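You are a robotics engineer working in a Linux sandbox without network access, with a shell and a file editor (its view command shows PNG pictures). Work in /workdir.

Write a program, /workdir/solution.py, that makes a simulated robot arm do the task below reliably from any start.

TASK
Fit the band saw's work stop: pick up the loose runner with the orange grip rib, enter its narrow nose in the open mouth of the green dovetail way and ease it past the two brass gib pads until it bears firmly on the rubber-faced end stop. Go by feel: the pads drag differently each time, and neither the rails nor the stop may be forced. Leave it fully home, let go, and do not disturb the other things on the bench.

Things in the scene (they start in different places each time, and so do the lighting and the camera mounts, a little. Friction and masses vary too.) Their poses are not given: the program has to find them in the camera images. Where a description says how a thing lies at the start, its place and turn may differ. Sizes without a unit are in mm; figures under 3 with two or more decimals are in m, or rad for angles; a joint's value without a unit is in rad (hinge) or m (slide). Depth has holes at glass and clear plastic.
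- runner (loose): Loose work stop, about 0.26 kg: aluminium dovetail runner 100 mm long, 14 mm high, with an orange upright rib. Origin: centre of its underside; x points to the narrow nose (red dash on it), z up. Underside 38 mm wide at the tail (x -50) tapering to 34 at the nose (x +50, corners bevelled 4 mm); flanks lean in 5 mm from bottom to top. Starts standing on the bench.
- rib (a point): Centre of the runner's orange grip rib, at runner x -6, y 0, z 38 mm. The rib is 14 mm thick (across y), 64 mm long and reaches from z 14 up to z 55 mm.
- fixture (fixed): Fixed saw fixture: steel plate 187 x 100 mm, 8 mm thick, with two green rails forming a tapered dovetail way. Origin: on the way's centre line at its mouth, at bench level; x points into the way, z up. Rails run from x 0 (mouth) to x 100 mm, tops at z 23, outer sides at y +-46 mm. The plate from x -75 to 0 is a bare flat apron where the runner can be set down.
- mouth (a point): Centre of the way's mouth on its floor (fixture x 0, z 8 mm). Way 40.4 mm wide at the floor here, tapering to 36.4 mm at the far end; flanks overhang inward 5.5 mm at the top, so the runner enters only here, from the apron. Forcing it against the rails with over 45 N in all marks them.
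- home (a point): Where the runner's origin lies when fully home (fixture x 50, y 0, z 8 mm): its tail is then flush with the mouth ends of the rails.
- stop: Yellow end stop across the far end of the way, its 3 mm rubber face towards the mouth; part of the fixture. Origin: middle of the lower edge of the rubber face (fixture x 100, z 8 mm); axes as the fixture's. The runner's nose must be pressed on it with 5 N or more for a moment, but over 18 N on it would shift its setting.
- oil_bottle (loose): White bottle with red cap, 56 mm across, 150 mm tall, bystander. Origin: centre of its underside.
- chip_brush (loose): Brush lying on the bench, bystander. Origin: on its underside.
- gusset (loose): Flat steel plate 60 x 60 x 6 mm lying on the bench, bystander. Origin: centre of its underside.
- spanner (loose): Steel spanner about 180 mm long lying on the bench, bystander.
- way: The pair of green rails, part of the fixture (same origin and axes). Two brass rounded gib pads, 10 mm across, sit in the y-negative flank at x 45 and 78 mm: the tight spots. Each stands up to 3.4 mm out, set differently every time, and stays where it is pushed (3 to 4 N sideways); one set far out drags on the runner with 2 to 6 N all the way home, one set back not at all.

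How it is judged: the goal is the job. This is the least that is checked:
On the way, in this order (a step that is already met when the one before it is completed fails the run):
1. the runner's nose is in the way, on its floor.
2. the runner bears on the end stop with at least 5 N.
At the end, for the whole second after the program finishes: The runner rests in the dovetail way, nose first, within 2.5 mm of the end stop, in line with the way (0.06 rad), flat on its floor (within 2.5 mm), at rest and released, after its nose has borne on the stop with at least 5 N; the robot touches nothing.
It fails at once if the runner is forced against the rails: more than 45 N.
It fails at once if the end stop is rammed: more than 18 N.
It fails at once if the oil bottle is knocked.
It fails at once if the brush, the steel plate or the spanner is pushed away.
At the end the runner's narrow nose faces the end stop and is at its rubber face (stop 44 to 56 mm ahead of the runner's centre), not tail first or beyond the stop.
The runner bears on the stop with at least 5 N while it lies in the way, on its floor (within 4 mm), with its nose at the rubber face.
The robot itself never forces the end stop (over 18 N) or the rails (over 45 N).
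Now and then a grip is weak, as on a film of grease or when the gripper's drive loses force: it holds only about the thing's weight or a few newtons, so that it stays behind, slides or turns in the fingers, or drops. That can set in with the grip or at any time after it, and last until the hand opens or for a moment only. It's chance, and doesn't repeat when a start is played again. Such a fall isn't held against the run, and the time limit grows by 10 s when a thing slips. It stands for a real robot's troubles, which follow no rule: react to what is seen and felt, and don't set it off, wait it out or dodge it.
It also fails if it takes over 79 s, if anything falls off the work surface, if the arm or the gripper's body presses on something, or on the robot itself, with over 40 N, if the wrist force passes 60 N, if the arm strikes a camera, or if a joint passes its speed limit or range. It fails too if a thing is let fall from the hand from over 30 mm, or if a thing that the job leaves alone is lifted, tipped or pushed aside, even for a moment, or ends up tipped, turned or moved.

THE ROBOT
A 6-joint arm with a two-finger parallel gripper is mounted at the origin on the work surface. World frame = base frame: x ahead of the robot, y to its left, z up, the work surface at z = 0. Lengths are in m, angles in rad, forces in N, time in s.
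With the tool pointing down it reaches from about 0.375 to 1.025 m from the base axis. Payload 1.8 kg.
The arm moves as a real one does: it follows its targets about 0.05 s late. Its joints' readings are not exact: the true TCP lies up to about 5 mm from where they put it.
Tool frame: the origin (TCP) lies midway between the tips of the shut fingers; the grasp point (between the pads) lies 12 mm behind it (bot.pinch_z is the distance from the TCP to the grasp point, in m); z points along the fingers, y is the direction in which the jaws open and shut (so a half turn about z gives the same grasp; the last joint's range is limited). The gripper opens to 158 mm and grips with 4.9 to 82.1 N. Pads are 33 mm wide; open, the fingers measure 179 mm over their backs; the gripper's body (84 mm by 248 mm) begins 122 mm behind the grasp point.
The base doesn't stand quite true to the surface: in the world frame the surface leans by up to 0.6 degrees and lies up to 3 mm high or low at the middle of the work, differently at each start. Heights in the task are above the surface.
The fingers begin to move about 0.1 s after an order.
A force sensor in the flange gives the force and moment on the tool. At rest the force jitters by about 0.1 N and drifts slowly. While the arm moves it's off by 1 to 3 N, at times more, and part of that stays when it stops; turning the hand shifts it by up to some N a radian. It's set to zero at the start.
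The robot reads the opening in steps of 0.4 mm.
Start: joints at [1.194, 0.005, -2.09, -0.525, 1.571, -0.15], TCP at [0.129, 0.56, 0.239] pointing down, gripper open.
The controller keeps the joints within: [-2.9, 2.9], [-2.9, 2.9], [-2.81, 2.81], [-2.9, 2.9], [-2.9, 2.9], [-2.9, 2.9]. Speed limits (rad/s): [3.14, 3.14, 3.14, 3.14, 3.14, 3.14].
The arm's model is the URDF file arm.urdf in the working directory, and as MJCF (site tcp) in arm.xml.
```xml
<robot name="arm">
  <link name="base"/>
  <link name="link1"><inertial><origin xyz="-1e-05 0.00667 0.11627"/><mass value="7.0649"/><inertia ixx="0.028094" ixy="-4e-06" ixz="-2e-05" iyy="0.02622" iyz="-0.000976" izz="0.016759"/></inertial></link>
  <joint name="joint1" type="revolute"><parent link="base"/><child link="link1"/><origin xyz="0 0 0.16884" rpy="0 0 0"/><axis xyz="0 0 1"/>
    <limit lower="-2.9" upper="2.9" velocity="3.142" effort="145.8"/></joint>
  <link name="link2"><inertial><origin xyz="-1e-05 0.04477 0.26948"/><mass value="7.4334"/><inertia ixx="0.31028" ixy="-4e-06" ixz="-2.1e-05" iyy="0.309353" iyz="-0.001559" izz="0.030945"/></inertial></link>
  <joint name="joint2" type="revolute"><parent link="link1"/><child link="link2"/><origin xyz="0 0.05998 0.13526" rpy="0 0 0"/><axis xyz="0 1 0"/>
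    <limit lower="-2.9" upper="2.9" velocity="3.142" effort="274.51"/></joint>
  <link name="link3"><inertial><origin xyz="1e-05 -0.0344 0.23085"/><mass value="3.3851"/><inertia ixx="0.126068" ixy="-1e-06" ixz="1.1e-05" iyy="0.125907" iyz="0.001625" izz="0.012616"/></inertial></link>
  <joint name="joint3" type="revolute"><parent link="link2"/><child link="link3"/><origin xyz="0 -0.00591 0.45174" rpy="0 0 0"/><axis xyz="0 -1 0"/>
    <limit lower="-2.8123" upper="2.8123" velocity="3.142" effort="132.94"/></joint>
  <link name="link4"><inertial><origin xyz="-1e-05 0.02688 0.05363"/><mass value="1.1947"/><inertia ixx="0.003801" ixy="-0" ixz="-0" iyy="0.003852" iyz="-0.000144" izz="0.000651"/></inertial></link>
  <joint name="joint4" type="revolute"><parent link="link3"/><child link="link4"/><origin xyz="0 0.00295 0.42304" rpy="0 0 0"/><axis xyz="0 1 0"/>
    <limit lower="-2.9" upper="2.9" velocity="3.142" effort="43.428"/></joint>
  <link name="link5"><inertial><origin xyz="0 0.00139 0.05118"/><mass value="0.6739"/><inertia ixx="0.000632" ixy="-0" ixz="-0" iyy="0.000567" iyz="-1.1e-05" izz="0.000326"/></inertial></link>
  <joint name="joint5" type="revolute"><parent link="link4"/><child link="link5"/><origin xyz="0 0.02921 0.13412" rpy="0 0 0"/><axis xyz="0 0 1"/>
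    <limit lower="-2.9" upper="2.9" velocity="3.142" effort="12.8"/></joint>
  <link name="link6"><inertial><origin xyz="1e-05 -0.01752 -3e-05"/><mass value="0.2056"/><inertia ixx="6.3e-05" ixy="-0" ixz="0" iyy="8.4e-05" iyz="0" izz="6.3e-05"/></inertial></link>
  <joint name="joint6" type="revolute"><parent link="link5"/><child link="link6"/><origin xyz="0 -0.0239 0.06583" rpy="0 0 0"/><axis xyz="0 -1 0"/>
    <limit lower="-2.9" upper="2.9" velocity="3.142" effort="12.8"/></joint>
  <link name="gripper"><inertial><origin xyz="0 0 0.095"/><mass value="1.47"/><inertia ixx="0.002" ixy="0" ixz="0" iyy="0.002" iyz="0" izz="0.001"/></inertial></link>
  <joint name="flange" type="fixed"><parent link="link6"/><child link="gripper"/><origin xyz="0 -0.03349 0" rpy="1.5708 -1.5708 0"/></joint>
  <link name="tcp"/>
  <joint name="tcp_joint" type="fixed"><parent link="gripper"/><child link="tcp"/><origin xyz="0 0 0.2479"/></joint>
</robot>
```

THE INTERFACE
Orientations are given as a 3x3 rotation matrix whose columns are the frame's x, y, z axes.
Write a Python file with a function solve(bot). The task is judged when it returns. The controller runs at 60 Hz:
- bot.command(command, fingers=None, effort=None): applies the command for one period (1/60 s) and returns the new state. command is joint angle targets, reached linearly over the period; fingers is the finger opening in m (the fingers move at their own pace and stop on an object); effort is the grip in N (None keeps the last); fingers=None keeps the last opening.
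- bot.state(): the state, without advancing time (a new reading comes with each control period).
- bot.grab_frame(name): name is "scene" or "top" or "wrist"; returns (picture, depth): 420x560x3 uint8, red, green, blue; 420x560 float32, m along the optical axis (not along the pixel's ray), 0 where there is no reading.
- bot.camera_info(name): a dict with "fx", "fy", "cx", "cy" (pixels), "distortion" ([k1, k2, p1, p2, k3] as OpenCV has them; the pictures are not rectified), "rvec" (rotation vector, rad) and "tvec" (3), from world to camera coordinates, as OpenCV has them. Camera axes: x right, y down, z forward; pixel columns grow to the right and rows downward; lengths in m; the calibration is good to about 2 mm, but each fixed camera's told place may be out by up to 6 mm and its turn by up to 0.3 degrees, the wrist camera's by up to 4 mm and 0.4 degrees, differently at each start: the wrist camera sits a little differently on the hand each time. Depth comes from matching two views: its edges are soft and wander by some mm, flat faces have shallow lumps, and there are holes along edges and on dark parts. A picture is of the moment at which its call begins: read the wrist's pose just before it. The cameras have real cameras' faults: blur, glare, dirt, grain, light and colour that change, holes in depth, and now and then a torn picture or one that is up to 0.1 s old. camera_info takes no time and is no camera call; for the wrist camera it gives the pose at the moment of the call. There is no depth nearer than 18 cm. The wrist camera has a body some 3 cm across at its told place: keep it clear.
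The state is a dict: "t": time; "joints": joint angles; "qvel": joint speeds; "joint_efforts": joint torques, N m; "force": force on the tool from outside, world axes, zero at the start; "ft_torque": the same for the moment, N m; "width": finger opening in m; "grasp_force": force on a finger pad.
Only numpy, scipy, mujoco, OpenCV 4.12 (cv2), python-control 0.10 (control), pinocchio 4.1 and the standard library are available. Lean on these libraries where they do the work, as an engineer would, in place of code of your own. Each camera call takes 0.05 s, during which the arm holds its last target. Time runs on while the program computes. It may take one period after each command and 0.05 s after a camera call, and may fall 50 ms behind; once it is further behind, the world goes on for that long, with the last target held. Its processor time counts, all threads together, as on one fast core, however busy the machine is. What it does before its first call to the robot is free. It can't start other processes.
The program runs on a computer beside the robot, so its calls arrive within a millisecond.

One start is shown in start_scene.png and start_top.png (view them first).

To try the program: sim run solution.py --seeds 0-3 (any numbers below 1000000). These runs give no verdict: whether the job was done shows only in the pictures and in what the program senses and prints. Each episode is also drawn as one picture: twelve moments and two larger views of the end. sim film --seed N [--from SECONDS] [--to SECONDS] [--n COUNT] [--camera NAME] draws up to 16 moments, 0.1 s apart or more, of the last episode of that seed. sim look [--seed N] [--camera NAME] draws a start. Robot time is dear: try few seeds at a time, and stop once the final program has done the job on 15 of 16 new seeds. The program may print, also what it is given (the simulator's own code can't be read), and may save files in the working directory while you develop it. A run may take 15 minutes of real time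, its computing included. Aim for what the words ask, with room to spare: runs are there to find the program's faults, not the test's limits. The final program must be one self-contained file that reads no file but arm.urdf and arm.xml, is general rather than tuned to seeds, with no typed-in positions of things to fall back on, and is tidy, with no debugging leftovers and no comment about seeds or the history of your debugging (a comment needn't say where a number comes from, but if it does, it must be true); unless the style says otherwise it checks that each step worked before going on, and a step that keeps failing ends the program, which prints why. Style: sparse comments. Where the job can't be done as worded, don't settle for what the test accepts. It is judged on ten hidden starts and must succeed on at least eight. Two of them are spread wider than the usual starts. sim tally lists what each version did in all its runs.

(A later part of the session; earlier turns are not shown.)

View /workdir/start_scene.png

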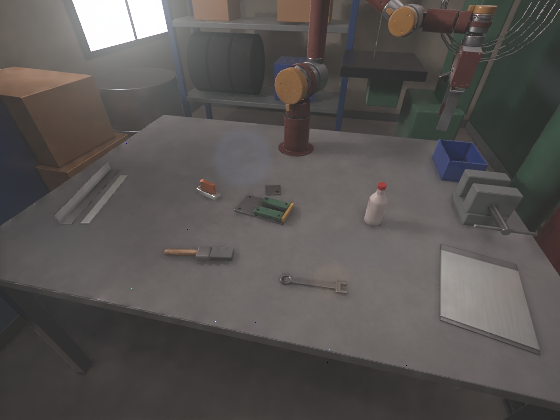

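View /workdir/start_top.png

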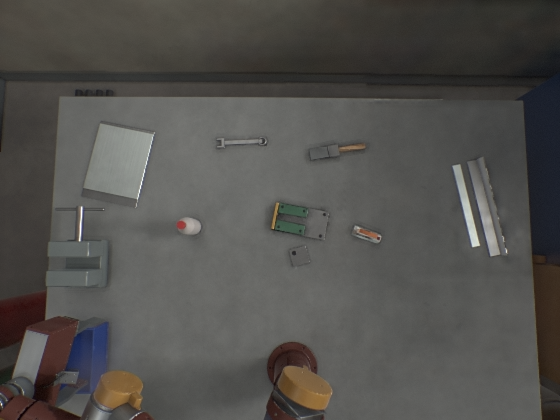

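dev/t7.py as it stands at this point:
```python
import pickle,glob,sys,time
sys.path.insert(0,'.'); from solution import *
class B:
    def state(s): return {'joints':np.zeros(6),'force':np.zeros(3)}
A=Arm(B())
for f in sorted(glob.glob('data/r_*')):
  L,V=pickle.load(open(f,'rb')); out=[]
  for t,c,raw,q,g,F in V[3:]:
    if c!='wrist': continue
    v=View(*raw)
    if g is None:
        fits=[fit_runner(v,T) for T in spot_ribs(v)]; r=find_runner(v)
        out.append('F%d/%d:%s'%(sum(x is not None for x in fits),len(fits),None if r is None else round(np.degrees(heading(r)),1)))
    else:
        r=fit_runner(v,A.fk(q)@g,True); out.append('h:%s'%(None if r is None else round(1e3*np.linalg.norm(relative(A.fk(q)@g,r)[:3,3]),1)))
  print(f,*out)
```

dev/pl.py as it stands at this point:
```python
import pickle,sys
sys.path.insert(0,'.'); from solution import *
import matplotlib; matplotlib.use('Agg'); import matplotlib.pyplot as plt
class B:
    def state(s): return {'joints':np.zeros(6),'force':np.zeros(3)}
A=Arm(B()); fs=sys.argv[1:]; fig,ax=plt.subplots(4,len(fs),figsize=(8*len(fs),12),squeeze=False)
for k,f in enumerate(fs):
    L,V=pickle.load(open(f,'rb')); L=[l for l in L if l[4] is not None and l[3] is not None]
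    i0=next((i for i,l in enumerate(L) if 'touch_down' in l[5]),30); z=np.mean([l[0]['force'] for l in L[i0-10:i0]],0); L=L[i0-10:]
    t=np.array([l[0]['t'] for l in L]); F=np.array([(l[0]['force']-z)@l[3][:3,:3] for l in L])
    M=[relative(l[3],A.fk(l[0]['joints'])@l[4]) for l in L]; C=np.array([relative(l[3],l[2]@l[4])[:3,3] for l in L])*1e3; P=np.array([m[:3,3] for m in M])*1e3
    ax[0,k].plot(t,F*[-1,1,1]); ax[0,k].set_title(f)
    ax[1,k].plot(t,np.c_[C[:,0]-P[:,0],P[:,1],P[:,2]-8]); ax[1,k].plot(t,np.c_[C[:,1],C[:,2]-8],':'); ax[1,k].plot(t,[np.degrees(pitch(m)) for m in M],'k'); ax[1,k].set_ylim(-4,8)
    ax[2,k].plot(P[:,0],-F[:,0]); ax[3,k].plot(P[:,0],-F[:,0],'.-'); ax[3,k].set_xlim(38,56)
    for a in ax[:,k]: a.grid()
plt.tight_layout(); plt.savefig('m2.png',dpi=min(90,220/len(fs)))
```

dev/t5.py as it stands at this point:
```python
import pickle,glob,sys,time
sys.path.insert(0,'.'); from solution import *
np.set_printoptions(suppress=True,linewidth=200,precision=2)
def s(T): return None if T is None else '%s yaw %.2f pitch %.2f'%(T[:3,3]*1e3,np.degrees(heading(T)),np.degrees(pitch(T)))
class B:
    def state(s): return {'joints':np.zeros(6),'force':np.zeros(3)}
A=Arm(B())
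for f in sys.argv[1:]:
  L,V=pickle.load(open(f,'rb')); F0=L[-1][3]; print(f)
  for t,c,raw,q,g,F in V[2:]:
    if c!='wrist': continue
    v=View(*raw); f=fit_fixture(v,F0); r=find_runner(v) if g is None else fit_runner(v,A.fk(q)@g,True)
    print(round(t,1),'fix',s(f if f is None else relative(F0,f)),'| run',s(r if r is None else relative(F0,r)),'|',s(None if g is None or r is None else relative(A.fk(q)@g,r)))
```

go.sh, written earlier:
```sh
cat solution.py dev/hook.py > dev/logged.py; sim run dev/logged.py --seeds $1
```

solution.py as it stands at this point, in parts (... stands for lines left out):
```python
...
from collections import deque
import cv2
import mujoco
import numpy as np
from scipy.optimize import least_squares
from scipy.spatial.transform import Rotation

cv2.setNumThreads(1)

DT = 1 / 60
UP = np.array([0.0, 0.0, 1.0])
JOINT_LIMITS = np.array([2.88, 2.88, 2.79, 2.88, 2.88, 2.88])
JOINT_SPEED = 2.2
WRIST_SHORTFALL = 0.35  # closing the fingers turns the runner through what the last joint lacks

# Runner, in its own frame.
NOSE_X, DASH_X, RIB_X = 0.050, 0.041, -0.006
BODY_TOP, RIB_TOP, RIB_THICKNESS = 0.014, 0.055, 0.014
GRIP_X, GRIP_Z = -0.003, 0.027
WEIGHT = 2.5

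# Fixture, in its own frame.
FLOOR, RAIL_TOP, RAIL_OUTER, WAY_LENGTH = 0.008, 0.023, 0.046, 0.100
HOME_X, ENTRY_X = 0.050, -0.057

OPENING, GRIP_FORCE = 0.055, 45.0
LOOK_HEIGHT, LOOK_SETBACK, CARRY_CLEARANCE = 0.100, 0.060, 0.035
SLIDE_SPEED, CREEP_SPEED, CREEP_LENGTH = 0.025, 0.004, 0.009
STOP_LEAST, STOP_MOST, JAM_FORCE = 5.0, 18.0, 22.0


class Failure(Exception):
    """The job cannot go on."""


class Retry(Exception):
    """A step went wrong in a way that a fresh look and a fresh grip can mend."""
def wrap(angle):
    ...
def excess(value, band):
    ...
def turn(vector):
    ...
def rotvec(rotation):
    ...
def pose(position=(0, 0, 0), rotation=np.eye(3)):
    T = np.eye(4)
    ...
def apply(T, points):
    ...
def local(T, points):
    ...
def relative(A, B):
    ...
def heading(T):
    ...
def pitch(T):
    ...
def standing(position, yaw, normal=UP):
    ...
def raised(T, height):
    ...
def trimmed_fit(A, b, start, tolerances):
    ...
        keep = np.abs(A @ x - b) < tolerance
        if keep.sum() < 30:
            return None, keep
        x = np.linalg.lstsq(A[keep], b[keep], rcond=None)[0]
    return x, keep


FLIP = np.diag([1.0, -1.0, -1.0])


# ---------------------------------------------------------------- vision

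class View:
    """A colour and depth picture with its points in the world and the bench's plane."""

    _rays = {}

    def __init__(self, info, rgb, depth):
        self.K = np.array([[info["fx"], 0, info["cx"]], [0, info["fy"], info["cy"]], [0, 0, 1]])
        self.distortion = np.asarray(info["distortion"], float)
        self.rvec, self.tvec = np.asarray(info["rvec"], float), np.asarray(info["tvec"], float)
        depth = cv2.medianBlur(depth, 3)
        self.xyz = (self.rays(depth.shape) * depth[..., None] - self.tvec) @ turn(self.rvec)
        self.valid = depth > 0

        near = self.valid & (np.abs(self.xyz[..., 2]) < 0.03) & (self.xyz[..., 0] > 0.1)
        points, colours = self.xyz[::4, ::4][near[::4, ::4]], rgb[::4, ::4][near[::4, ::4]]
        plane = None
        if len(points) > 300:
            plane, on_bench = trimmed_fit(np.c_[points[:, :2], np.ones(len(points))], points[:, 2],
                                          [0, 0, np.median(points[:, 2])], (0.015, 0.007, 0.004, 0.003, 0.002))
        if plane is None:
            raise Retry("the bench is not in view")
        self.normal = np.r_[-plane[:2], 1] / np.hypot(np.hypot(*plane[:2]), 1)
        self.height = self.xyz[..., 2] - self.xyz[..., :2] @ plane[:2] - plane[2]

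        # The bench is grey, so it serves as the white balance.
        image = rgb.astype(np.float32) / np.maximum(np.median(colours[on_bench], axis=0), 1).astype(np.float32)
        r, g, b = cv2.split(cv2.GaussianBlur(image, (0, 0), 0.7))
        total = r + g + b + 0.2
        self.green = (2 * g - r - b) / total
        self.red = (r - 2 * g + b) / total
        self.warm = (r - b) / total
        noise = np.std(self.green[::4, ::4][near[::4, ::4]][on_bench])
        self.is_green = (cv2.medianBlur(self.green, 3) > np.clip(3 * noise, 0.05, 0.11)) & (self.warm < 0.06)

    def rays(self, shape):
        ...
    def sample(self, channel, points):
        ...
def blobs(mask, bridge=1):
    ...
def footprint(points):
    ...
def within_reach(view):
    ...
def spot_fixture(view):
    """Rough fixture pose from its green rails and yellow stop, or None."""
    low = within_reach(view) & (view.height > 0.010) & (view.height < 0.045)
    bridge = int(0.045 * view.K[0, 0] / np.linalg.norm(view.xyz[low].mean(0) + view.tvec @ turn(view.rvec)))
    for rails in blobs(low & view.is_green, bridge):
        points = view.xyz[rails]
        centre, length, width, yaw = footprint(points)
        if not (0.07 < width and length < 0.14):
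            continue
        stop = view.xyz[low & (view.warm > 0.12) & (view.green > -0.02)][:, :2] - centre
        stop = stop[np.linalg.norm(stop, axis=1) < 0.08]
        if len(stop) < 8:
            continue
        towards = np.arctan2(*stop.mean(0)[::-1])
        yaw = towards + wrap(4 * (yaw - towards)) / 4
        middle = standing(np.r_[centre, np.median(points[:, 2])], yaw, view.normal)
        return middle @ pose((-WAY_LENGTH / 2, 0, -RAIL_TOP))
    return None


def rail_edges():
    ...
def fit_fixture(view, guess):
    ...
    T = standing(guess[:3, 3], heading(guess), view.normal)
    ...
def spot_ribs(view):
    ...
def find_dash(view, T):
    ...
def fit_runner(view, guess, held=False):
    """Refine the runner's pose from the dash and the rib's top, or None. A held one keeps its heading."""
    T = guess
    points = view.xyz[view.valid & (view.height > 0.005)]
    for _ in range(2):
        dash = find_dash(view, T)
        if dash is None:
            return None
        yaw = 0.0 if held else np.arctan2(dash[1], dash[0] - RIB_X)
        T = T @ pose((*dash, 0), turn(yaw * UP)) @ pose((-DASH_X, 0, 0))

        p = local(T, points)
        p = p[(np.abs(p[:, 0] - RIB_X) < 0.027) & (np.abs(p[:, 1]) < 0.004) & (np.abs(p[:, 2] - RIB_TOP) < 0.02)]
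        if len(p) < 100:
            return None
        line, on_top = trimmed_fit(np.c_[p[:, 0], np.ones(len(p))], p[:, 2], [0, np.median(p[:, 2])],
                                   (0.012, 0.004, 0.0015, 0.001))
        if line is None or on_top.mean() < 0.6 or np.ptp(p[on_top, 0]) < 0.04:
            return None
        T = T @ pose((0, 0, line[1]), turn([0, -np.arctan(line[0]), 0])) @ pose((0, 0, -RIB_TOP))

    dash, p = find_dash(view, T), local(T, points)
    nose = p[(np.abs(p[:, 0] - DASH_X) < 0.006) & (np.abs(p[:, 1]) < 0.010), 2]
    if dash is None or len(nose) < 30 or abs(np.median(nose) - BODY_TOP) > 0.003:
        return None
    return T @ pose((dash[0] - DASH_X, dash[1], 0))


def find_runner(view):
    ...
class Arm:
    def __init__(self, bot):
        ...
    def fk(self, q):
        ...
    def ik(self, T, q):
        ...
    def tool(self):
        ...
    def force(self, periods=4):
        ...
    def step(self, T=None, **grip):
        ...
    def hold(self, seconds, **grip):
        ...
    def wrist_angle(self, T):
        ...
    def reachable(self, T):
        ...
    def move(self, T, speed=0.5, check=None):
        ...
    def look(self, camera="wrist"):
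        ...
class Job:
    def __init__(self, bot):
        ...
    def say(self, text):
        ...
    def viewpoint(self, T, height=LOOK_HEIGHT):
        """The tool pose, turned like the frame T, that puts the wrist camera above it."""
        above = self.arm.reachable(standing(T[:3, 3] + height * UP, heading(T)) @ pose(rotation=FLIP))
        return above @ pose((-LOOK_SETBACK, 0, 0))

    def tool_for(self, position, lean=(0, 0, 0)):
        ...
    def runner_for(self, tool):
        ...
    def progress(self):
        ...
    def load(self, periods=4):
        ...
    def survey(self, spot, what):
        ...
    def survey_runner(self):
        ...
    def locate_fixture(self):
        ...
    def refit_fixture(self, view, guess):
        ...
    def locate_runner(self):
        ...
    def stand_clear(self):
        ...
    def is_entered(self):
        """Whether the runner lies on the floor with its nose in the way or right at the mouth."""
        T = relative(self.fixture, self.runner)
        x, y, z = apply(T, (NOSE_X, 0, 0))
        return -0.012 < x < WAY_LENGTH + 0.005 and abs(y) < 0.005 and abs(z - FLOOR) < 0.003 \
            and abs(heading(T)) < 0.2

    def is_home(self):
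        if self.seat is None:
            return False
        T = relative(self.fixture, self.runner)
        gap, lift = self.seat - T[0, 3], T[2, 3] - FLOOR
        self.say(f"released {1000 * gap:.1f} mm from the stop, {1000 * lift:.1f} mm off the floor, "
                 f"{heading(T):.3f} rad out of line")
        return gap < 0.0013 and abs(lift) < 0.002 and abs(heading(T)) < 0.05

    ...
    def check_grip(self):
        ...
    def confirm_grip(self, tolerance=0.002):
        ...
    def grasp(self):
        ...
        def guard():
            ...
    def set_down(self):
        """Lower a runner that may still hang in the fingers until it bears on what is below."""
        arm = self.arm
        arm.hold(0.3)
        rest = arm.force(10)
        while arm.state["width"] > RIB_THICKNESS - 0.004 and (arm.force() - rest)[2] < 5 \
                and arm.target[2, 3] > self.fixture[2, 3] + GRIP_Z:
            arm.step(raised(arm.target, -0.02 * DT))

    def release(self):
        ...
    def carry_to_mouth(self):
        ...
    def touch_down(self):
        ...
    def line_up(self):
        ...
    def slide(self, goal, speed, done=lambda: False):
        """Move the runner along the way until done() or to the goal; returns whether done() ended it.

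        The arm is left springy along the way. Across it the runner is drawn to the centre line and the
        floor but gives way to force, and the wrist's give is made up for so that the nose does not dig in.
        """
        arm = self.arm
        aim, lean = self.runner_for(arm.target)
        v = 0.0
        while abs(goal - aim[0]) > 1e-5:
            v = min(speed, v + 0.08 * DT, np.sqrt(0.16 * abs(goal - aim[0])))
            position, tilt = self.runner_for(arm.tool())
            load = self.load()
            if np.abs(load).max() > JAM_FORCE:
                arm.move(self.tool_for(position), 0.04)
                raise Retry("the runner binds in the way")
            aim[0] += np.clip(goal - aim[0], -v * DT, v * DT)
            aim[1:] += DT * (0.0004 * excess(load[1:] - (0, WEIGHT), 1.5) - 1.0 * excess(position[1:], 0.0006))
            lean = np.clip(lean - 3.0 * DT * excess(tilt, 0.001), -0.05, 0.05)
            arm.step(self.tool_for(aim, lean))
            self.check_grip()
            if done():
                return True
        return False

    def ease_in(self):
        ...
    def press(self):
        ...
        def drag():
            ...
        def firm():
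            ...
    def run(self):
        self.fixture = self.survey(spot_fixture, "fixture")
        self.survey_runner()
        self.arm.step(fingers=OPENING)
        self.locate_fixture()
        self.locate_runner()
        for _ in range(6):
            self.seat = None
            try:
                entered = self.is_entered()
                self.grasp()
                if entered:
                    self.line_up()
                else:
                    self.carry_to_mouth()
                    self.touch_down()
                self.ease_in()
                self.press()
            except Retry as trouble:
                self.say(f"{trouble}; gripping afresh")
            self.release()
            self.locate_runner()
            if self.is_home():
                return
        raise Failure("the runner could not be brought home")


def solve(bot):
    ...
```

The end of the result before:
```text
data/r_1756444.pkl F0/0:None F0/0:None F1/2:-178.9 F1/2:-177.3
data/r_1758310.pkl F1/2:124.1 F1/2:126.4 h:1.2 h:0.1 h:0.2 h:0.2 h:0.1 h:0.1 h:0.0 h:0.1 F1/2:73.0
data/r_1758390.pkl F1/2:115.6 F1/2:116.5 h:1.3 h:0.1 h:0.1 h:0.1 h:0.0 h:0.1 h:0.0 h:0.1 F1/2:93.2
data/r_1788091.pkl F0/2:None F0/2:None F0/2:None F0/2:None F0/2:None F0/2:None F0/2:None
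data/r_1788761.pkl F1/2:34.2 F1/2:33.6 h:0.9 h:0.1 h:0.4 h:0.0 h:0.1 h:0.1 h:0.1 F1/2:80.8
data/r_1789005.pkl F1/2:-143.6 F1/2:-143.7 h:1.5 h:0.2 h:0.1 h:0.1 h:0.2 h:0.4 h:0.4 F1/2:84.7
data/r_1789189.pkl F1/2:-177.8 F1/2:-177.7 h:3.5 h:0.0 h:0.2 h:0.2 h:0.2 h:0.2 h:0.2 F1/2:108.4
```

```bash
cd /workdir; cat > dev/t8.py <<'E'
import pickle,glob,sys,time
sys.path.insert(0,'.'); from solution import *
L,V=pickle.load(open('data/r_1788091.pkl','rb')); v=View(*V[3][2])
def tr(f,e,a):
    if f.f_code.co_name not in('fit_runner','find_dash'): return
    if e=='return': 
        l=f.f_locals; print(f.f_code.co_name,f.f_lineno,a if a is None else 'ok',{k:l[k] for k in('length','width','ground','line','dash') if k in l and np.size(l[k])<4},(len(l['nose']),np.median(l['nose'])) if 'nose' in l else '')
    return tr
g=spot_ribs(v); sys.settrace(tr); fit_runner(v,g[1])
E
python3 dev/t8.py
```

```text
find_dash 282 ok {'length': 0.009499999694526196, 'width': 0.008000001311302185, 'ground': np.float32(0.023357308)} 
find_dash 282 ok {'length': 0.009999997913837433, 'width': 0.007999999448657036, 'ground': np.float32(0.023278344)} 
find_dash 282 ok {'length': 0.009999997913837433, 'width': 0.007999999448657036, 'ground': np.float32(0.023420826)} 
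fit_runner 309 None {'line': array([-1.73724287e-05,  5.49999060e-02]), 'dash': array([4.10323529e-02, 3.67647059e-05])} (860, np.float64(0.11839477070729712))
```

```bash
cd /workdir; python3 - <<'E'
exec(open('dev/ed.py').read())
rep("(np.abs(p[:, 1]) < 0.010), 2]","(np.abs(p[:, 1]) < 0.010) & (p[:, 2] < RIB_TOP), 2]")
save()
E
python3 dev/t7.py | grep 8091;  sh dev/go.sh 4,7,8,9,10,11
```

```text
data/r_1788091.pkl F1/2:-137.7 F1/2:-138.1 F1/2:-138.0 F1/2:-138.0 F1/2:-137.7 F1/2:-138.2 F1/2:-137.9
seed 4: ran (32.23 s, 0.08 s of it while the program computed)
  peaks (forces smoothed over 0.04 s; joint_speed as a share of its limit): {'wrist_N': 14.23, 'joint_speed': 0.7}
  printed:
    [ 29.0 s] pushed with 11.9 N against a drag of 2.0 N, 50.4 mm into the way
    [ 30.7 s] released -0.8 mm from the stop, 0.4 mm off the floor, -0.008 rad out of line
    [ 30.7 s] the runner is home
    data/r_1804993.pkl
seed 7: ran (46.46 s, 0.14 s of it while the program computed)
  peaks (forces smoothed over 0.04 s; joint_speed as a share of its limit): {'wrist_N': 13.3, 'joint_speed': 0.7}
  printed:
    [ 11.0 s] the runner has left the fingers; gripping afresh
    [ 30.0 s] the stop is not felt where it should be; gripping afresh
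    [ 43.2 s] pushed with 10.8 N against a drag of 1.1 N, 49.9 mm into the way
    [ 44.9 s] released -0.6 mm from the stop, -0.2 mm off the floor, -0.008 rad out of line
    [ 44.9 s] the runner is home
    data/r_1811129.pkl
seed 8: ran (31.64 s, 0.57 s of it while the program computed)
  peaks (forces smoothed over 0.04 s; joint_speed as a share of its limit): {'wrist_N': 13.94, 'joint_speed': 0.7}
  printed:
    [ 28.5 s] pushed with 13.0 N against a drag of 3.5 N, 49.8 mm into the way
    [ 30.2 s] released -1.5 mm from the stop, -0.1 mm off the floor, -0.009 rad out of line
    [ 30.2 s] the runner is home
    data/r_1805114.pkl
seed 9: ran (29.67 s, 0.14 s of it while the program computed)
  peaks (forces smoothed over 0.04 s; joint_speed as a share of its limit): {'wrist_N': 11.72, 'joint_speed': 0.69}
  printed:
    [ 26.4 s] pushed with 10.0 N against a drag of 0.3 N, 50.3 mm into the way
    [ 28.2 s] released -1.0 mm from the stop, -0.5 mm off the floor, -0.007 rad out of line
    [ 28.2 s] the runner is home
    data/r_1805454.pkl
seed 10: ran (30.31 s, 0.06 s of it while the program computed)
  peaks (forces smoothed over 0.04 s; joint_speed as a share of its limit): {'wrist_N': 14.69, 'joint_speed': 0.7}
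  printed:
    [ 27.1 s] pushed with 13.1 N against a drag of 3.6 N, 49.9 mm into the way
    [ 28.8 s] released -1.3 mm from the stop, -0.3 mm off the floor, -0.009 rad out of line
    [ 28.8 s] the runner is home
    data/r_1810677.pkl
seed 11: ran (34.88 s, 0.23 s of it while the program computed)
  peaks (forces smoothed over 0.04 s; joint_speed as a share of its limit): {'wrist_N': 14.99, 'joint_speed': 0.7}
  printed:
    [ 31.7 s] pushed with 13.2 N against a drag of 3.8 N, 49.3 mm into the way
    [ 33.4 s] released -0.9 mm from the stop, -0.1 mm off the floor, -0.003 rad out of line
    [ 33.4 s] the runner is home
    data/r_1811834.pkl
seed 4 drawn, picture: /workdir/pics/film_17_4.png
seed 7 drawn, picture: /workdir/pics/film_17_7.png
seed 8 drawn, picture: /workdir/pics/film_17_8.png
seed 9 drawn, picture: /workdir/pics/film_17_9.png
seed 10 drawn, picture: /workdir/pics/film_17_10.png
seed 11 drawn, picture: /workdir/pics/film_17_11.png
6 run
```

```bash
cd /workdir; python3 dev/pl.py data/r_1811129.pkl data/r_1805114.pkl data/r_1811834.pkl; python3 dev/t5.py data/r_1811129.pkl data/r_1805114.pkl; python3 - <<'E'
import pickle,numpy as np
L,V=pickle.load(open('data/r_1811129.pkl','rb'))
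for l in L[::6]:
    s=l[0]
    if 9<s['t']<11.3 or 27<s['t']<30.3: print(round(s['t'],2),s['width'],round(s['grasp_force'],1),s['force'].round(1),l[5][:2])
E
```

View /workdir/m2.png

View /workdir/pics/film_17_7.png

```text
data/r_1811129.pkl
4.4 fix [-0.69 -0.14 -0.05] yaw -0.28 pitch 0.02 | run None | None
6.5 fix None | run [-368.22  144.6     0.41] yaw -95.56 pitch -0.55 | None
8.4 fix None | run [-364.54  144.85   -0.03] yaw -96.00 pitch 0.15 | None
10.4 fix None | run [-363.35  144.71    0.62] yaw -96.01 pitch 0.15 | [-0.33  1.36  0.78] yaw 0.00 pitch 0.04
12.8 fix None | run [-358.83  146.72   -0.2 ] yaw -95.85 pitch -0.00 | None
14.9 fix None | run [-358.87  146.85    0.56] yaw -95.84 pitch 0.22 | [-0.45  0.13  0.89] yaw 0.00 pitch 0.25
15.9 fix None | run [-358.06  147.85   38.18] yaw -95.85 pitch 0.30 | [-0.06  0.    0.05] yaw -0.00 pitch 0.06
19.0 fix [-0.53  0.06  0.09] yaw -0.14 pitch 0.03 | run [-57.89   0.33  34.69] yaw -0.29 pitch -0.03 | [ 0.06  0.09 -0.14] yaw -0.00 pitch -0.08
19.9 fix [-0.  0.  0.] yaw -0.00 pitch 0.00 | run [-56.98   0.46  10.61] yaw -0.13 pitch -0.11 | [ 0.06 -0.    0.  ] yaw 0.00 pitch -0.07
24.3 fix [-0.44 -0.46  0.03] yaw -0.20 pitch 0.05 | run [ 4.05 -0.33  8.68] yaw -0.00 pitch 0.20 | [-1.18 -0.04  0.93] yaw 0.00 pitch 0.18
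26.5 fix [-1.39 -0.66  0.  ] yaw -0.19 pitch 0.07 | run [40.94 -0.07  8.11] yaw -0.00 pitch 0.16 | [-0.17  0.04 -0.06] yaw -0.00 pitch 0.16
31.6 fix [-0.58 -0.13 -0.17] yaw -0.06 pitch 0.04 | run [50.51  0.91  7.87] yaw -0.71 pitch 0.06 | None
33.6 fix [-1.33 -0.76 -0.  ] yaw -0.08 pitch 0.09 | run [49.63  0.29  8.15] yaw -0.73 pitch 0.21 | [-0.54  0.08  0.77] yaw 0.00 pitch 0.14
35.7 fix [-1.25 -0.51 -0.  ] yaw -0.53 pitch 0.07 | run [40.11 -1.53  8.19] yaw 0.03 pitch 0.14 | [-0.2  -0.01  0.03] yaw 0.00 pitch 0.27
36.1 fix [-1.27 -0.54 -0.  ] yaw -0.51 pitch 0.08 | run [40.23 -1.49  8.2 ] yaw 0.03 pitch -0.01 | [ 0.13  0.04 -0.  ] yaw -0.00 pitch -0.14
43.2 fix [-1.55 -0.75 -0.01] yaw -0.24 pitch 0.07 | run [49.89 -1.04  8.38] yaw 0.17 pitch -0.25 | [-0.14 -0.01 -0.03] yaw -0.00 pitch 0.13
44.9 fix [-0.28 -0.35 -0.24] yaw 0.04 pitch 0.03 | run [50.53  0.23  7.84] yaw -0.48 pitch -0.20 | None
data/r_1805114.pkl
4.2 fix [-0.35 -0.77 -0.06] yaw 0.17 pitch 0.05 | run None | None
6.9 fix None | run [-475.39  126.62    2.3 ] yaw -76.53 pitch -0.36 | None
8.4 fix None | run [-472.08  127.5     2.16] yaw -77.15 pitch -0.29 | None
10.5 fix None | run [-471.25  128.59    2.41] yaw -77.14 pitch -0.19 | [-1.03  1.29  0.75] yaw -0.00 pitch 0.09
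11.4 fix None | run [-470.75  129.03   37.92] yaw -77.15 pitch -0.33 | [-0.01  0.02  0.01] yaw -0.00 pitch -0.11
15.3 fix [ 0.29 -0.62  0.39] yaw 0.01 pitch 0.02 | run [-57.37  -0.97  35.04] yaw 0.16 pitch 0.07 | [-0.01 -0.02  0.03] yaw 0.00 pitch 0.04
16.1 fix [-0.  0.  0.] yaw -0.00 pitch 0.00 | run [-56.58   0.72  11.25] yaw 0.06 pitch -0.13 | [ 0.02  0.09 -0.01] yaw 0.00 pitch -0.17
20.5 fix [-0.49 -0.67  0.39] yaw 0.08 pitch 0.07 | run [5.61 0.94 8.91] yaw 0.01 pitch -0.04 | [ 0.01 -0.24  0.02] yaw -0.00 pitch 0.05
22.6 fix [-1.01 -0.34 -0.01] yaw -0.09 pitch 0.08 | run [41.03  0.37  8.07] yaw 0.02 pitch 0.12 | [-0.11  0.17 -0.02] yaw 0.00 pitch 0.14
28.5 fix [-1.46 -0.56 -0.03] yaw 0.13 pitch 0.09 | run [50.15  0.46  7.9 ] yaw 0.12 pitch -0.16 | [-0.01  0.09 -0.01] yaw -0.00 pitch 0.30
30.2 fix [ 0.22 -0.47 -0.1 ] yaw 0.09 pitch 0.04 | run [51.35  0.68  7.89] yaw -0.52 pitch -0.18 | None
9.04 0.05516 0.0 [ 0.7 -2.4 -1. ] ['move', 'grasp']
9.14 0.05516 0.0 [-1.1 -2.4  0.2] ['move', 'grasp']
9.24 0.05516 0.0 [-1.8 -2.6  0.5] ['move', 'grasp']
9.34 0.05516 0.0 [-0.7 -3.   0.7] ['move', 'grasp']
9.44 0.05516 0.0 [-1.4 -3.6  0.7] ['move', 'grasp']
9.54 0.05516 0.0 [-0.4 -1.7 -1.2] ['move', 'grasp']
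9.64 0.05516 0.0 [-0.8 -2.4  0.1] ['move', 'grasp']
9.74 0.05516 0.0 [-1.7 -3.  -1.2] ['move', 'grasp']
9.84 0.05516 0.0 [-0.6 -3.1  0.8] ['hold', 'grasp']
9.94 0.040976 0.0 [-0.8 -2.8  0.3] ['grasp', 'run']
10.04 0.01379 48.2 [-4.9 -5.8  2.4] ['grasp', 'run']
10.14 0.01379 44.9 [-0.8 -2.4  0.8] ['grasp', 'run']
10.24 0.01379 44.9 [-0.4 -2.6  0.1] ['hold', 'look']
10.34 0.01379 44.9 [-0.4 -2.8  0.5] ['hold', 'look']
10.59 0.01379 23.6 [-0.3 -2.6  1.2] ['move', 'carry_to_mouth']
10.69 0.01379 19.2 [-0.5 -2.7 -2.3] ['move', 'carry_to_mouth']
10.79 0.01379 19.2 [-0.9 -2.5 -2.9] ['move', 'carry_to_mouth']
10.89 0.01379 19.2 [-1.2 -2.1 -1.9] ['move', 'carry_to_mouth']
10.99 0.011032 0.0 [-0.2 -1.2 -0.7] ['move', 'carry_to_mouth']
11.09 0.0011819999999999999 0.0 [-0.  -2.9  2.1] ['hold', 'set_down']
11.19 0.000394 0.0 [-2.6 -2.2 -1.1] ['hold', 'set_down']
11.29 0.000394 0.0 [-1.  -3.7  0.5] ['hold', 'set_down']
27.04 0.01379 45.0 [-1.3 -0.7 -2.3] ['slide', 'press']
27.14 0.01379 45.0 [-2.4 -1.   0.7] ['slide', 'press']
27.24 0.01379 45.0 [-2.2 -1.4  0.4] ['slide', 'press']
27.34 0.01379 45.0 [-2.1 -0.9  0.1] ['slide', 'press']
27.44 0.01379 45.0 [-2.2 -1.2 -0.3] ['slide', 'press']
27.54 0.01379 45.0 [-2.5 -1.2 -0.3] ['slide', 'press']
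27.64 0.01379 45.0 [-2.3 -1.1 -0.2] ['slide', 'press']
27.74 0.01379 45.0 [-2.1 -1.4 -0.2] ['slide', 'press']
27.84 0.01379 45.0 [-2.  -1.8 -0.1] ['slide', 'press']
27.94 0.01379 45.0 [-2.1 -1.5 -0.3] ['slide', 'press']
28.04 0.01379 45.0 [-1.7 -1.6 -0.2] ['slide', 'press']
28.14 0.01379 45.0 [-2.1 -1.9 -0.2] ['slide', 'press']
28.24 0.01379 45.0 [-2.  -1.6 -0.3] ['slide', 'press']
28.34 0.01379 45.0 [-1.4 -2.  -0.3] ['slide', 'press']
28.44 0.01379 45.0 [-1.6 -2.1 -0.8] ['slide', 'press']
28.54 0.01379 45.0 [-1.9 -1.7 -0.3] ['slide', 'press']
28.64 0.01379 45.0 [-1.3 -1.6 -1. ] ['slide', 'press']
28.74 0.01379 45.0 [-1.5 -1.6 -1.5] ['slide', 'press']
28.84 0.01379 45.0 [-0.9 -1.6 -1.4] ['slide', 'press']
28.94 0.01379 45.0 [-1.  -2.1 -1.4] ['slide', 'press']
29.04 0.01379 45.0 [-1.1 -2.1 -1.7] ['slide', 'press']
29.14 0.01379 45.0 [-1.7 -2.8 -0.9] ['slide', 'press']
29.24 0.01379 45.0 [-2.2 -3.3 -0.5] ['slide', 'press']
29.34 0.01379 45.0 [-2.4 -4.   0.5] ['slide', 'press']
29.44 0.01379 45.0 [-2.4 -4.  -0.1] ['slide', 'press']
29.54 0.01379 45.0 [-2.  -3.9 -0.2] ['slide', 'press']
29.64 0.01379 45.0 [-2.8 -4.  -0.3] ['slide', 'press']
29.74 0.01379 45.0 [-2.3 -4.1 -0.7] ['slide', 'press']
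29.84 0.01379 45.0 [-2.3 -4.  -0.8] ['slide', 'press']
29.94 0.01379 45.0 [-2.1 -4.1 -0.4] ['slide', 'press']
30.04 0.01379 45.0 [-1.8 -3.8 -0.4] ['release', 'run']
30.14 0.014972 0.0 [-1.5 -3.7 -0.1] ['release', 'run']
30.24 0.037036 0.0 [0.4 1.1 0.4] ['release', 'run']
```

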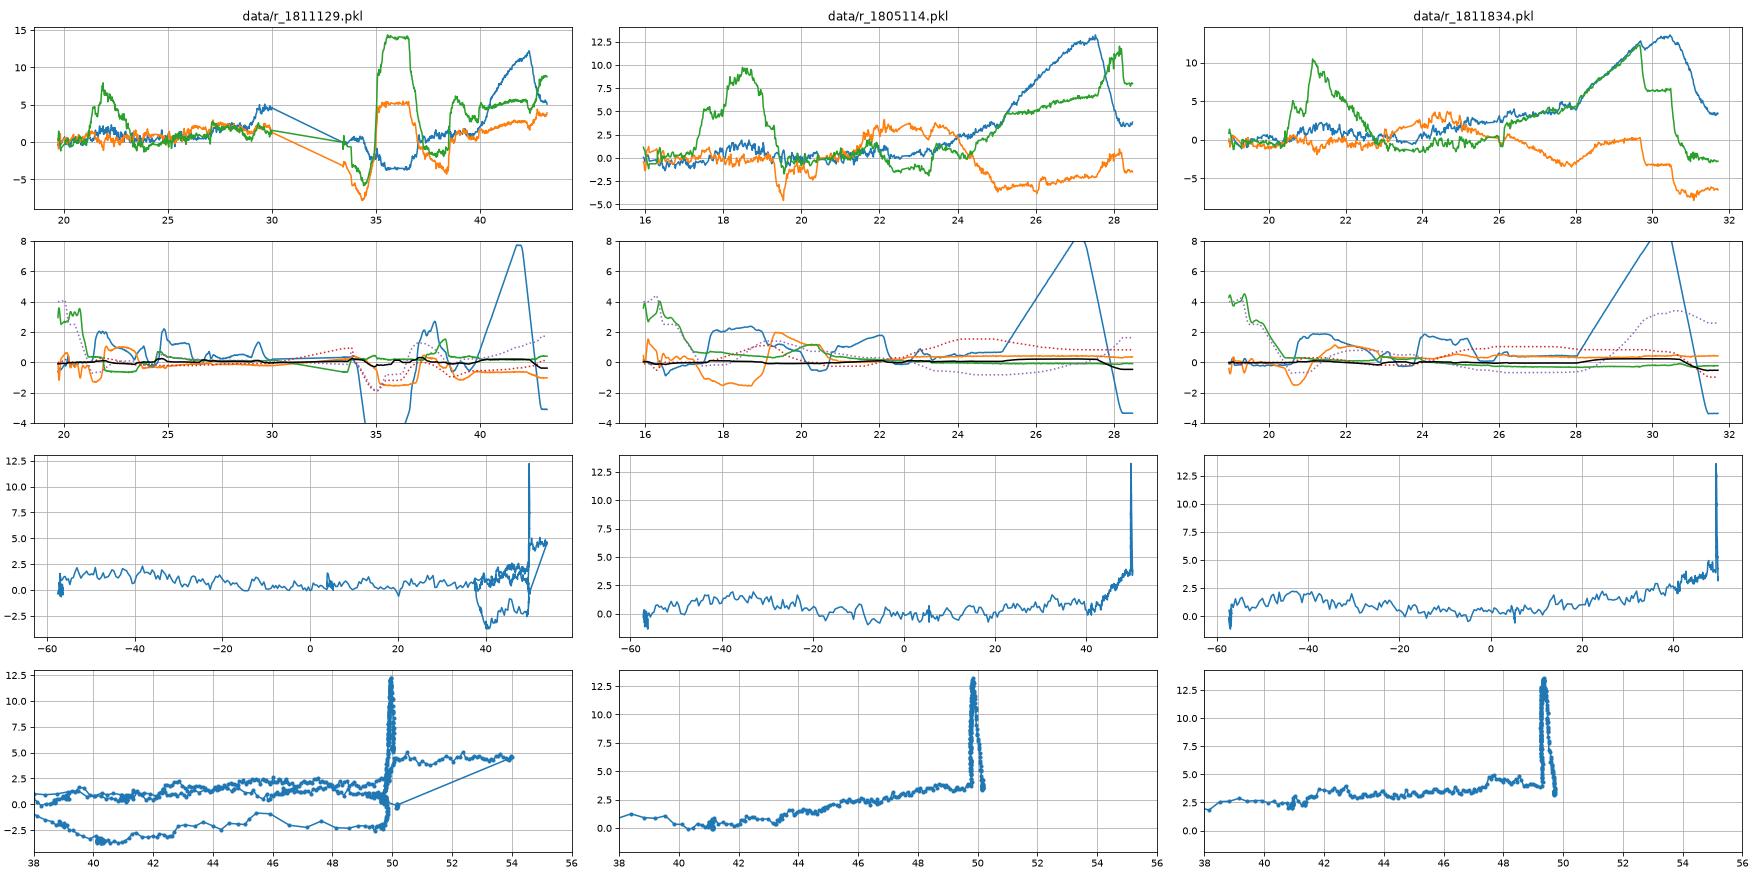

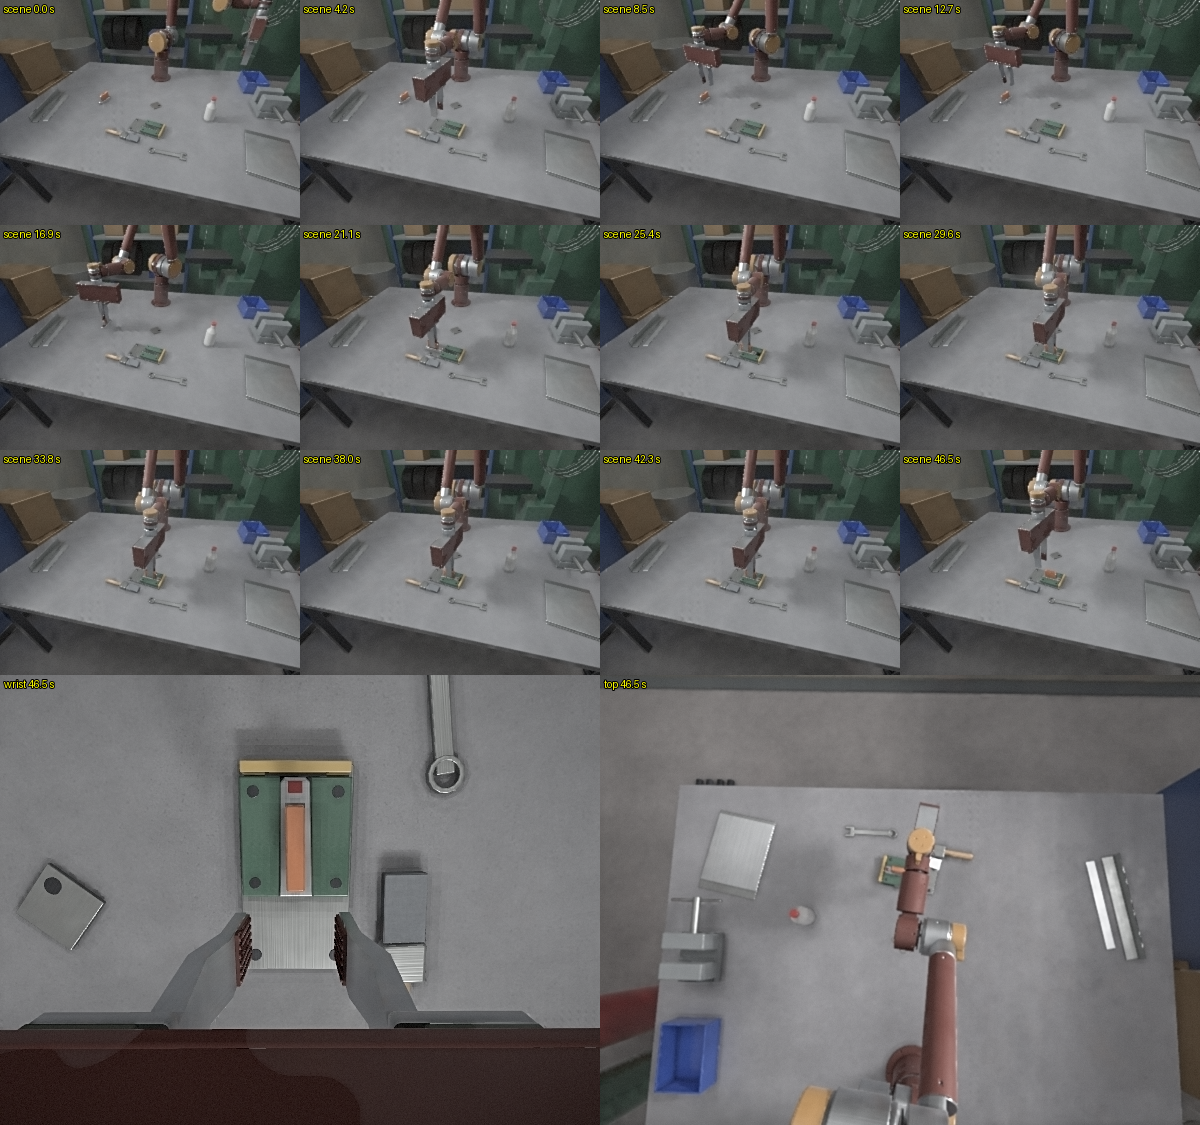

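```bash
cd /workdir; cat > dev/t9.py <<'E'
import pickle,glob,sys
sys.path.insert(0,'.'); from solution import *
np.set_printoptions(suppress=True,linewidth=200,precision=2)
class B:
    def state(s): return {'joints':np.zeros(6),'force':np.zeros(3)}
A=Arm(B())
for f in sys.argv[1:]:
    L,V=pickle.load(open(f,'rb')); i0=next((i for i,l in enumerate(L) if 'touch_down' in l[5]),None)
    if i0 is None: continue
    f0=np.mean([l[0]['force'] for l in L[i0+20:i0+30]],0); t0=np.mean([l[0]['ft_torque'] for l in L[i0+20:i0+30]],0); M=[];Le=[];Z=[];Fs=[]
    for s,q,T,F,g,n in L[i0:]:
        if g is None or not('ease_in' in n or 'press' in n): continue
        tool=A.fk(s['joints']); r=apply(tool,(0,0,-.2479))-(tool@g)[:3,3]
        M.append((s['ft_torque']-t0+np.cross(r,s['force']-f0))@F[:3,:3]); Le.append(rotvec(relative(F,T@g)[:3,:3])); Z.append(relative(F,tool@g)[2,3]-FLOOR); Fs.append((s['force']-f0)@F[:3,:3])
    print(f,'max|Mz| %.2f'%np.abs(M).max(0)[2],'max|F|',np.abs(Fs).max(0),'lean mrad',1e3*np.abs(Le).max(0),'z max %.1f'%(1e3*max(Z)))
E
python3 dev/t9.py data/r_18*.pkl
python3 - <<'E'
import pickle,glob,sys
sys.path.insert(0,'.'); from solution import *
o=pickle.load(open(glob.glob('data/probe*')[0],'rb'))
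for c in('top','scene'):
    v=View(o[c][0],*o[c][1]); F=spot_fixture(v); print(c,F is not None and (F[:3,3],heading(F)),[t[:3,3] for t in spot_ribs(v)])
L,V=pickle.load(open('data/r_1811129.pkl','rb')); v=View(*V[2][2]); h=v.height[v.valid&(v.height<.06)&(v.height>.012)&~v.is_green]; print(np.histogram(h*1e3,np.arange(12,40,2))[0])
E
```

```text
data/r_1804993.pkl max|Mz| 0.50 max|F| [13.1  10.08 10.92] lean mrad [ 3.92 16.57  2.22] z max 0.9
data/r_1805114.pkl max|Mz| 0.61 max|F| [13.85  4.63 11.71] lean mrad [ 2.71 17.05  0.67] z max 1.2
data/r_1805454.pkl max|Mz| 0.13 max|F| [11.28  3.73 11.15] lean mrad [ 2.76 18.29  2.31] z max 1.0
data/r_1810677.pkl max|Mz| 0.45 max|F| [13.58  6.44 10.39] lean mrad [ 5.01 17.87  1.66] z max 0.8
data/r_1811129.pkl max|Mz| 0.54 max|F| [11.98  8.45 14.51] lean mrad [ 3.06 16.16  2.36] z max 1.5
data/r_1811834.pkl max|Mz| 0.50 max|F| [13.53  7.06 12.44] lean mrad [ 6.41 19.96  3.21] z max 0.4
top (array([ 0.54130376,  0.0298957 , -0.00166352]), np.float64(1.2990608372389294)) [array([ 0.57983245, -0.13888325, -0.00820238]), array([ 0.58584829, -0.14926627, -0.0082532 ])]
scene (array([ 0.53057591,  0.03188521, -0.00547756]), np.float64(1.308544599945778)) [array([ 0.56064683, -0.13986496, -0.01293333]), array([ 0.56708871, -0.14998864, -0.01304837])]
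[ 295  337 2775  749  828  149  905  653   34   27   24   24   23]
```

```bash
cd /workdir; python3 - <<'E'
exec(open('dev/ed.py').read())
rep("excess(tilt, 0.001), -0.05, 0.05)","excess(tilt, 0.001), -MAX_LEAN, MAX_LEAN)")
rep("STOP_LEAST, STOP_MOST, JAM_FORCE = 5.0, 18.0, 22.0\n","STOP_LEAST, STOP_MOST, JAM_FORCE = 5.0, 18.0, 22.0\nMAX_LEAN = np.array([0.010, 0.040, 0.005])\n")
rep("JOINT_SPEED = 2.2\n","JOINT_SPEED = 2.2\nNEAREST_REACH = 0.375\n")
rep("""        return above @ pose((-LOOK_SETBACK, 0, 0))
""","""        above = above @ pose((-LOOK_SETBACK, 0, 0))
        above[:2, 3] *= max(1.0, NEAREST_REACH / np.hypot(*above[:2, 3]))
        return self.arm.reachable(above)
""")
rep("(arm.force() - rest)[2] < 5 ","(arm.force() - rest)[2] < 8 ")
rep("""    bridge = int(0.045 * view.K[0, 0] / np.linalg.norm(view.xyz[low].mean(0) + view.tvec @ turn(view.rvec)))
    for rails in blobs(low & view.is_green, bridge):""","""    for rails in blobs(low & view.is_green, bridge=int(0.04 / view.pixel_size)):""")
rep("""        self.height = self.xyz""","""        self.pixel_size = np.median(depth[near]) / self.K[0, 0]
        self.height = self.xyz""")
between("    def is_home(self):","        gap, lift",'''    def is_home(self):
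        """Whether the released runner still stands where it bore on the stop."""
        T = relative(self.fixture, self.runner)
''')
rep("""            self.locate_runner()
            if self.is_home():
                return
""","""            found = None if self.seat is None else find_runner(self.arm.look())
            if found is None:
                self.locate_runner()
            else:
                self.runner = found
            if self.seat is not None and self.is_home():
                return
""")
rep("FLIP = np.diag([1.0, -1.0, -1.0])\n\n\n","")
rep("UP = np.array([0.0, 0.0, 1.0])\n","UP = np.array([0.0, 0.0, 1.0])\nFLIP = np.diag([1.0, -1.0, -1.0])  # turns an upright frame into a tool pointing down\n")
save()
E
cat > dev/drop.py <<'E'

import os
_st2 = Arm.step; D = {'n': 0, 'd': [0.10, 0.045, 0.03, 0.003][int.from_bytes(os.urandom(1), 'big') % 1 + DROP]}
def st2(self, T=None, **k):
    j = J[0]
    if D['n'] == 0 and j.aloft and j.grip is not None:
        p = j.runner_for(self.tool())[0]
        if np.hypot(p[0] - ENTRY_X, p[1]) < D['d']:
            D['n'] = 1; print('injected drop at', p.round(3)); k['fingers'] = 0.018
    elif 0 < D['n'] < 12:
        D['n'] += 1
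        if D['n'] == 12: k['fingers'] = 0.0
    _step(self, T, **k)
Arm.step = st2
E
for p in "0 12" "1 13" "2 14" "3 15"; do set -- $p; (cat solution.py dev/hook.py; echo "DROP=$1"; cat dev/drop.py) > dev/dropped$1.py; sim run dev/dropped$1.py --seeds $2; done
```

```text
seed 12: ran (34.18 s)
  peaks (forces smoothed over 0.04 s; joint_speed as a share of its limit): {'wrist_N': 13.78, 'joint_speed': 0.7}
  printed:
    injected drop at [-0.131 -0.064  0.025]
    [ 12.8 s] the runner has left the fingers; gripping afresh
    [ 31.5 s] pushed with 11.2 N against a drag of 1.4 N, 49.7 mm into the way
    [ 32.7 s] released -0.2 mm from the stop, -0.6 mm off the floor, -0.007 rad out of line
    [ 32.7 s] the runner is home
    data/r_1830468.pkl
seed 12 drawn, picture: /workdir/pics/film_18_12.png
1 run
seed 13: ran (31.38 s, 0.05 s of it while the program computed)
  peaks (forces smoothed over 0.04 s; joint_speed as a share of its limit): {'wrist_N': 13.57, 'joint_speed': 0.37}
  printed:
    injected drop at [-0.084  0.035  0.026]
    [ 10.2 s] the runner has left the fingers; gripping afresh
    [ 28.7 s] pushed with 12.8 N against a drag of 3.2 N, 49.7 mm into the way
    [ 29.9 s] released -1.0 mm from the stop, -0.3 mm off the floor, 0.004 rad out of line
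    [ 29.9 s] the runner is home
    data/r_1836460.pkl
seed 13 drawn, picture: /workdir/pics/film_19_13.png
1 run
seed 14: ran (38.75 s)
  peaks (forces smoothed over 0.04 s; joint_speed as a share of its limit): {'wrist_N': 11.14, 'joint_speed': 0.7}
  printed:
    injected drop at [-0.07   0.027  0.026]
    [ 16.5 s] the runner has left the fingers; gripping afresh
    [ 36.1 s] pushed with 9.6 N against a drag of -0.2 N, 50.5 mm into the way
    [ 37.3 s] released 0.1 mm from the stop, 0.5 mm off the floor, 0.004 rad out of line
    [ 37.3 s] the runner is home
    data/r_1844284.pkl
seed 14 drawn, picture: /workdir/pics/film_20_14.png
1 run
seed 15: ran (31.53 s)
  peaks (forces smoothed over 0.04 s; joint_speed as a share of its limit): {'wrist_N': 13.77, 'joint_speed': 0.7}
  printed:
    injected drop at [-0.059 -0.001  0.026]
    [ 13.5 s] the runner has left the fingers; gripping afresh
    [ 28.9 s] pushed with 10.4 N against a drag of 0.6 N, 50.5 mm into the way
    [ 30.1 s] released -0.0 mm from the stop, -0.2 mm off the floor, -0.015 rad out of line
    [ 30.1 s] the runner is home
    data/r_1849557.pkl
seed 15 drawn, picture: /workdir/pics/film_21_15.png
1 run
```

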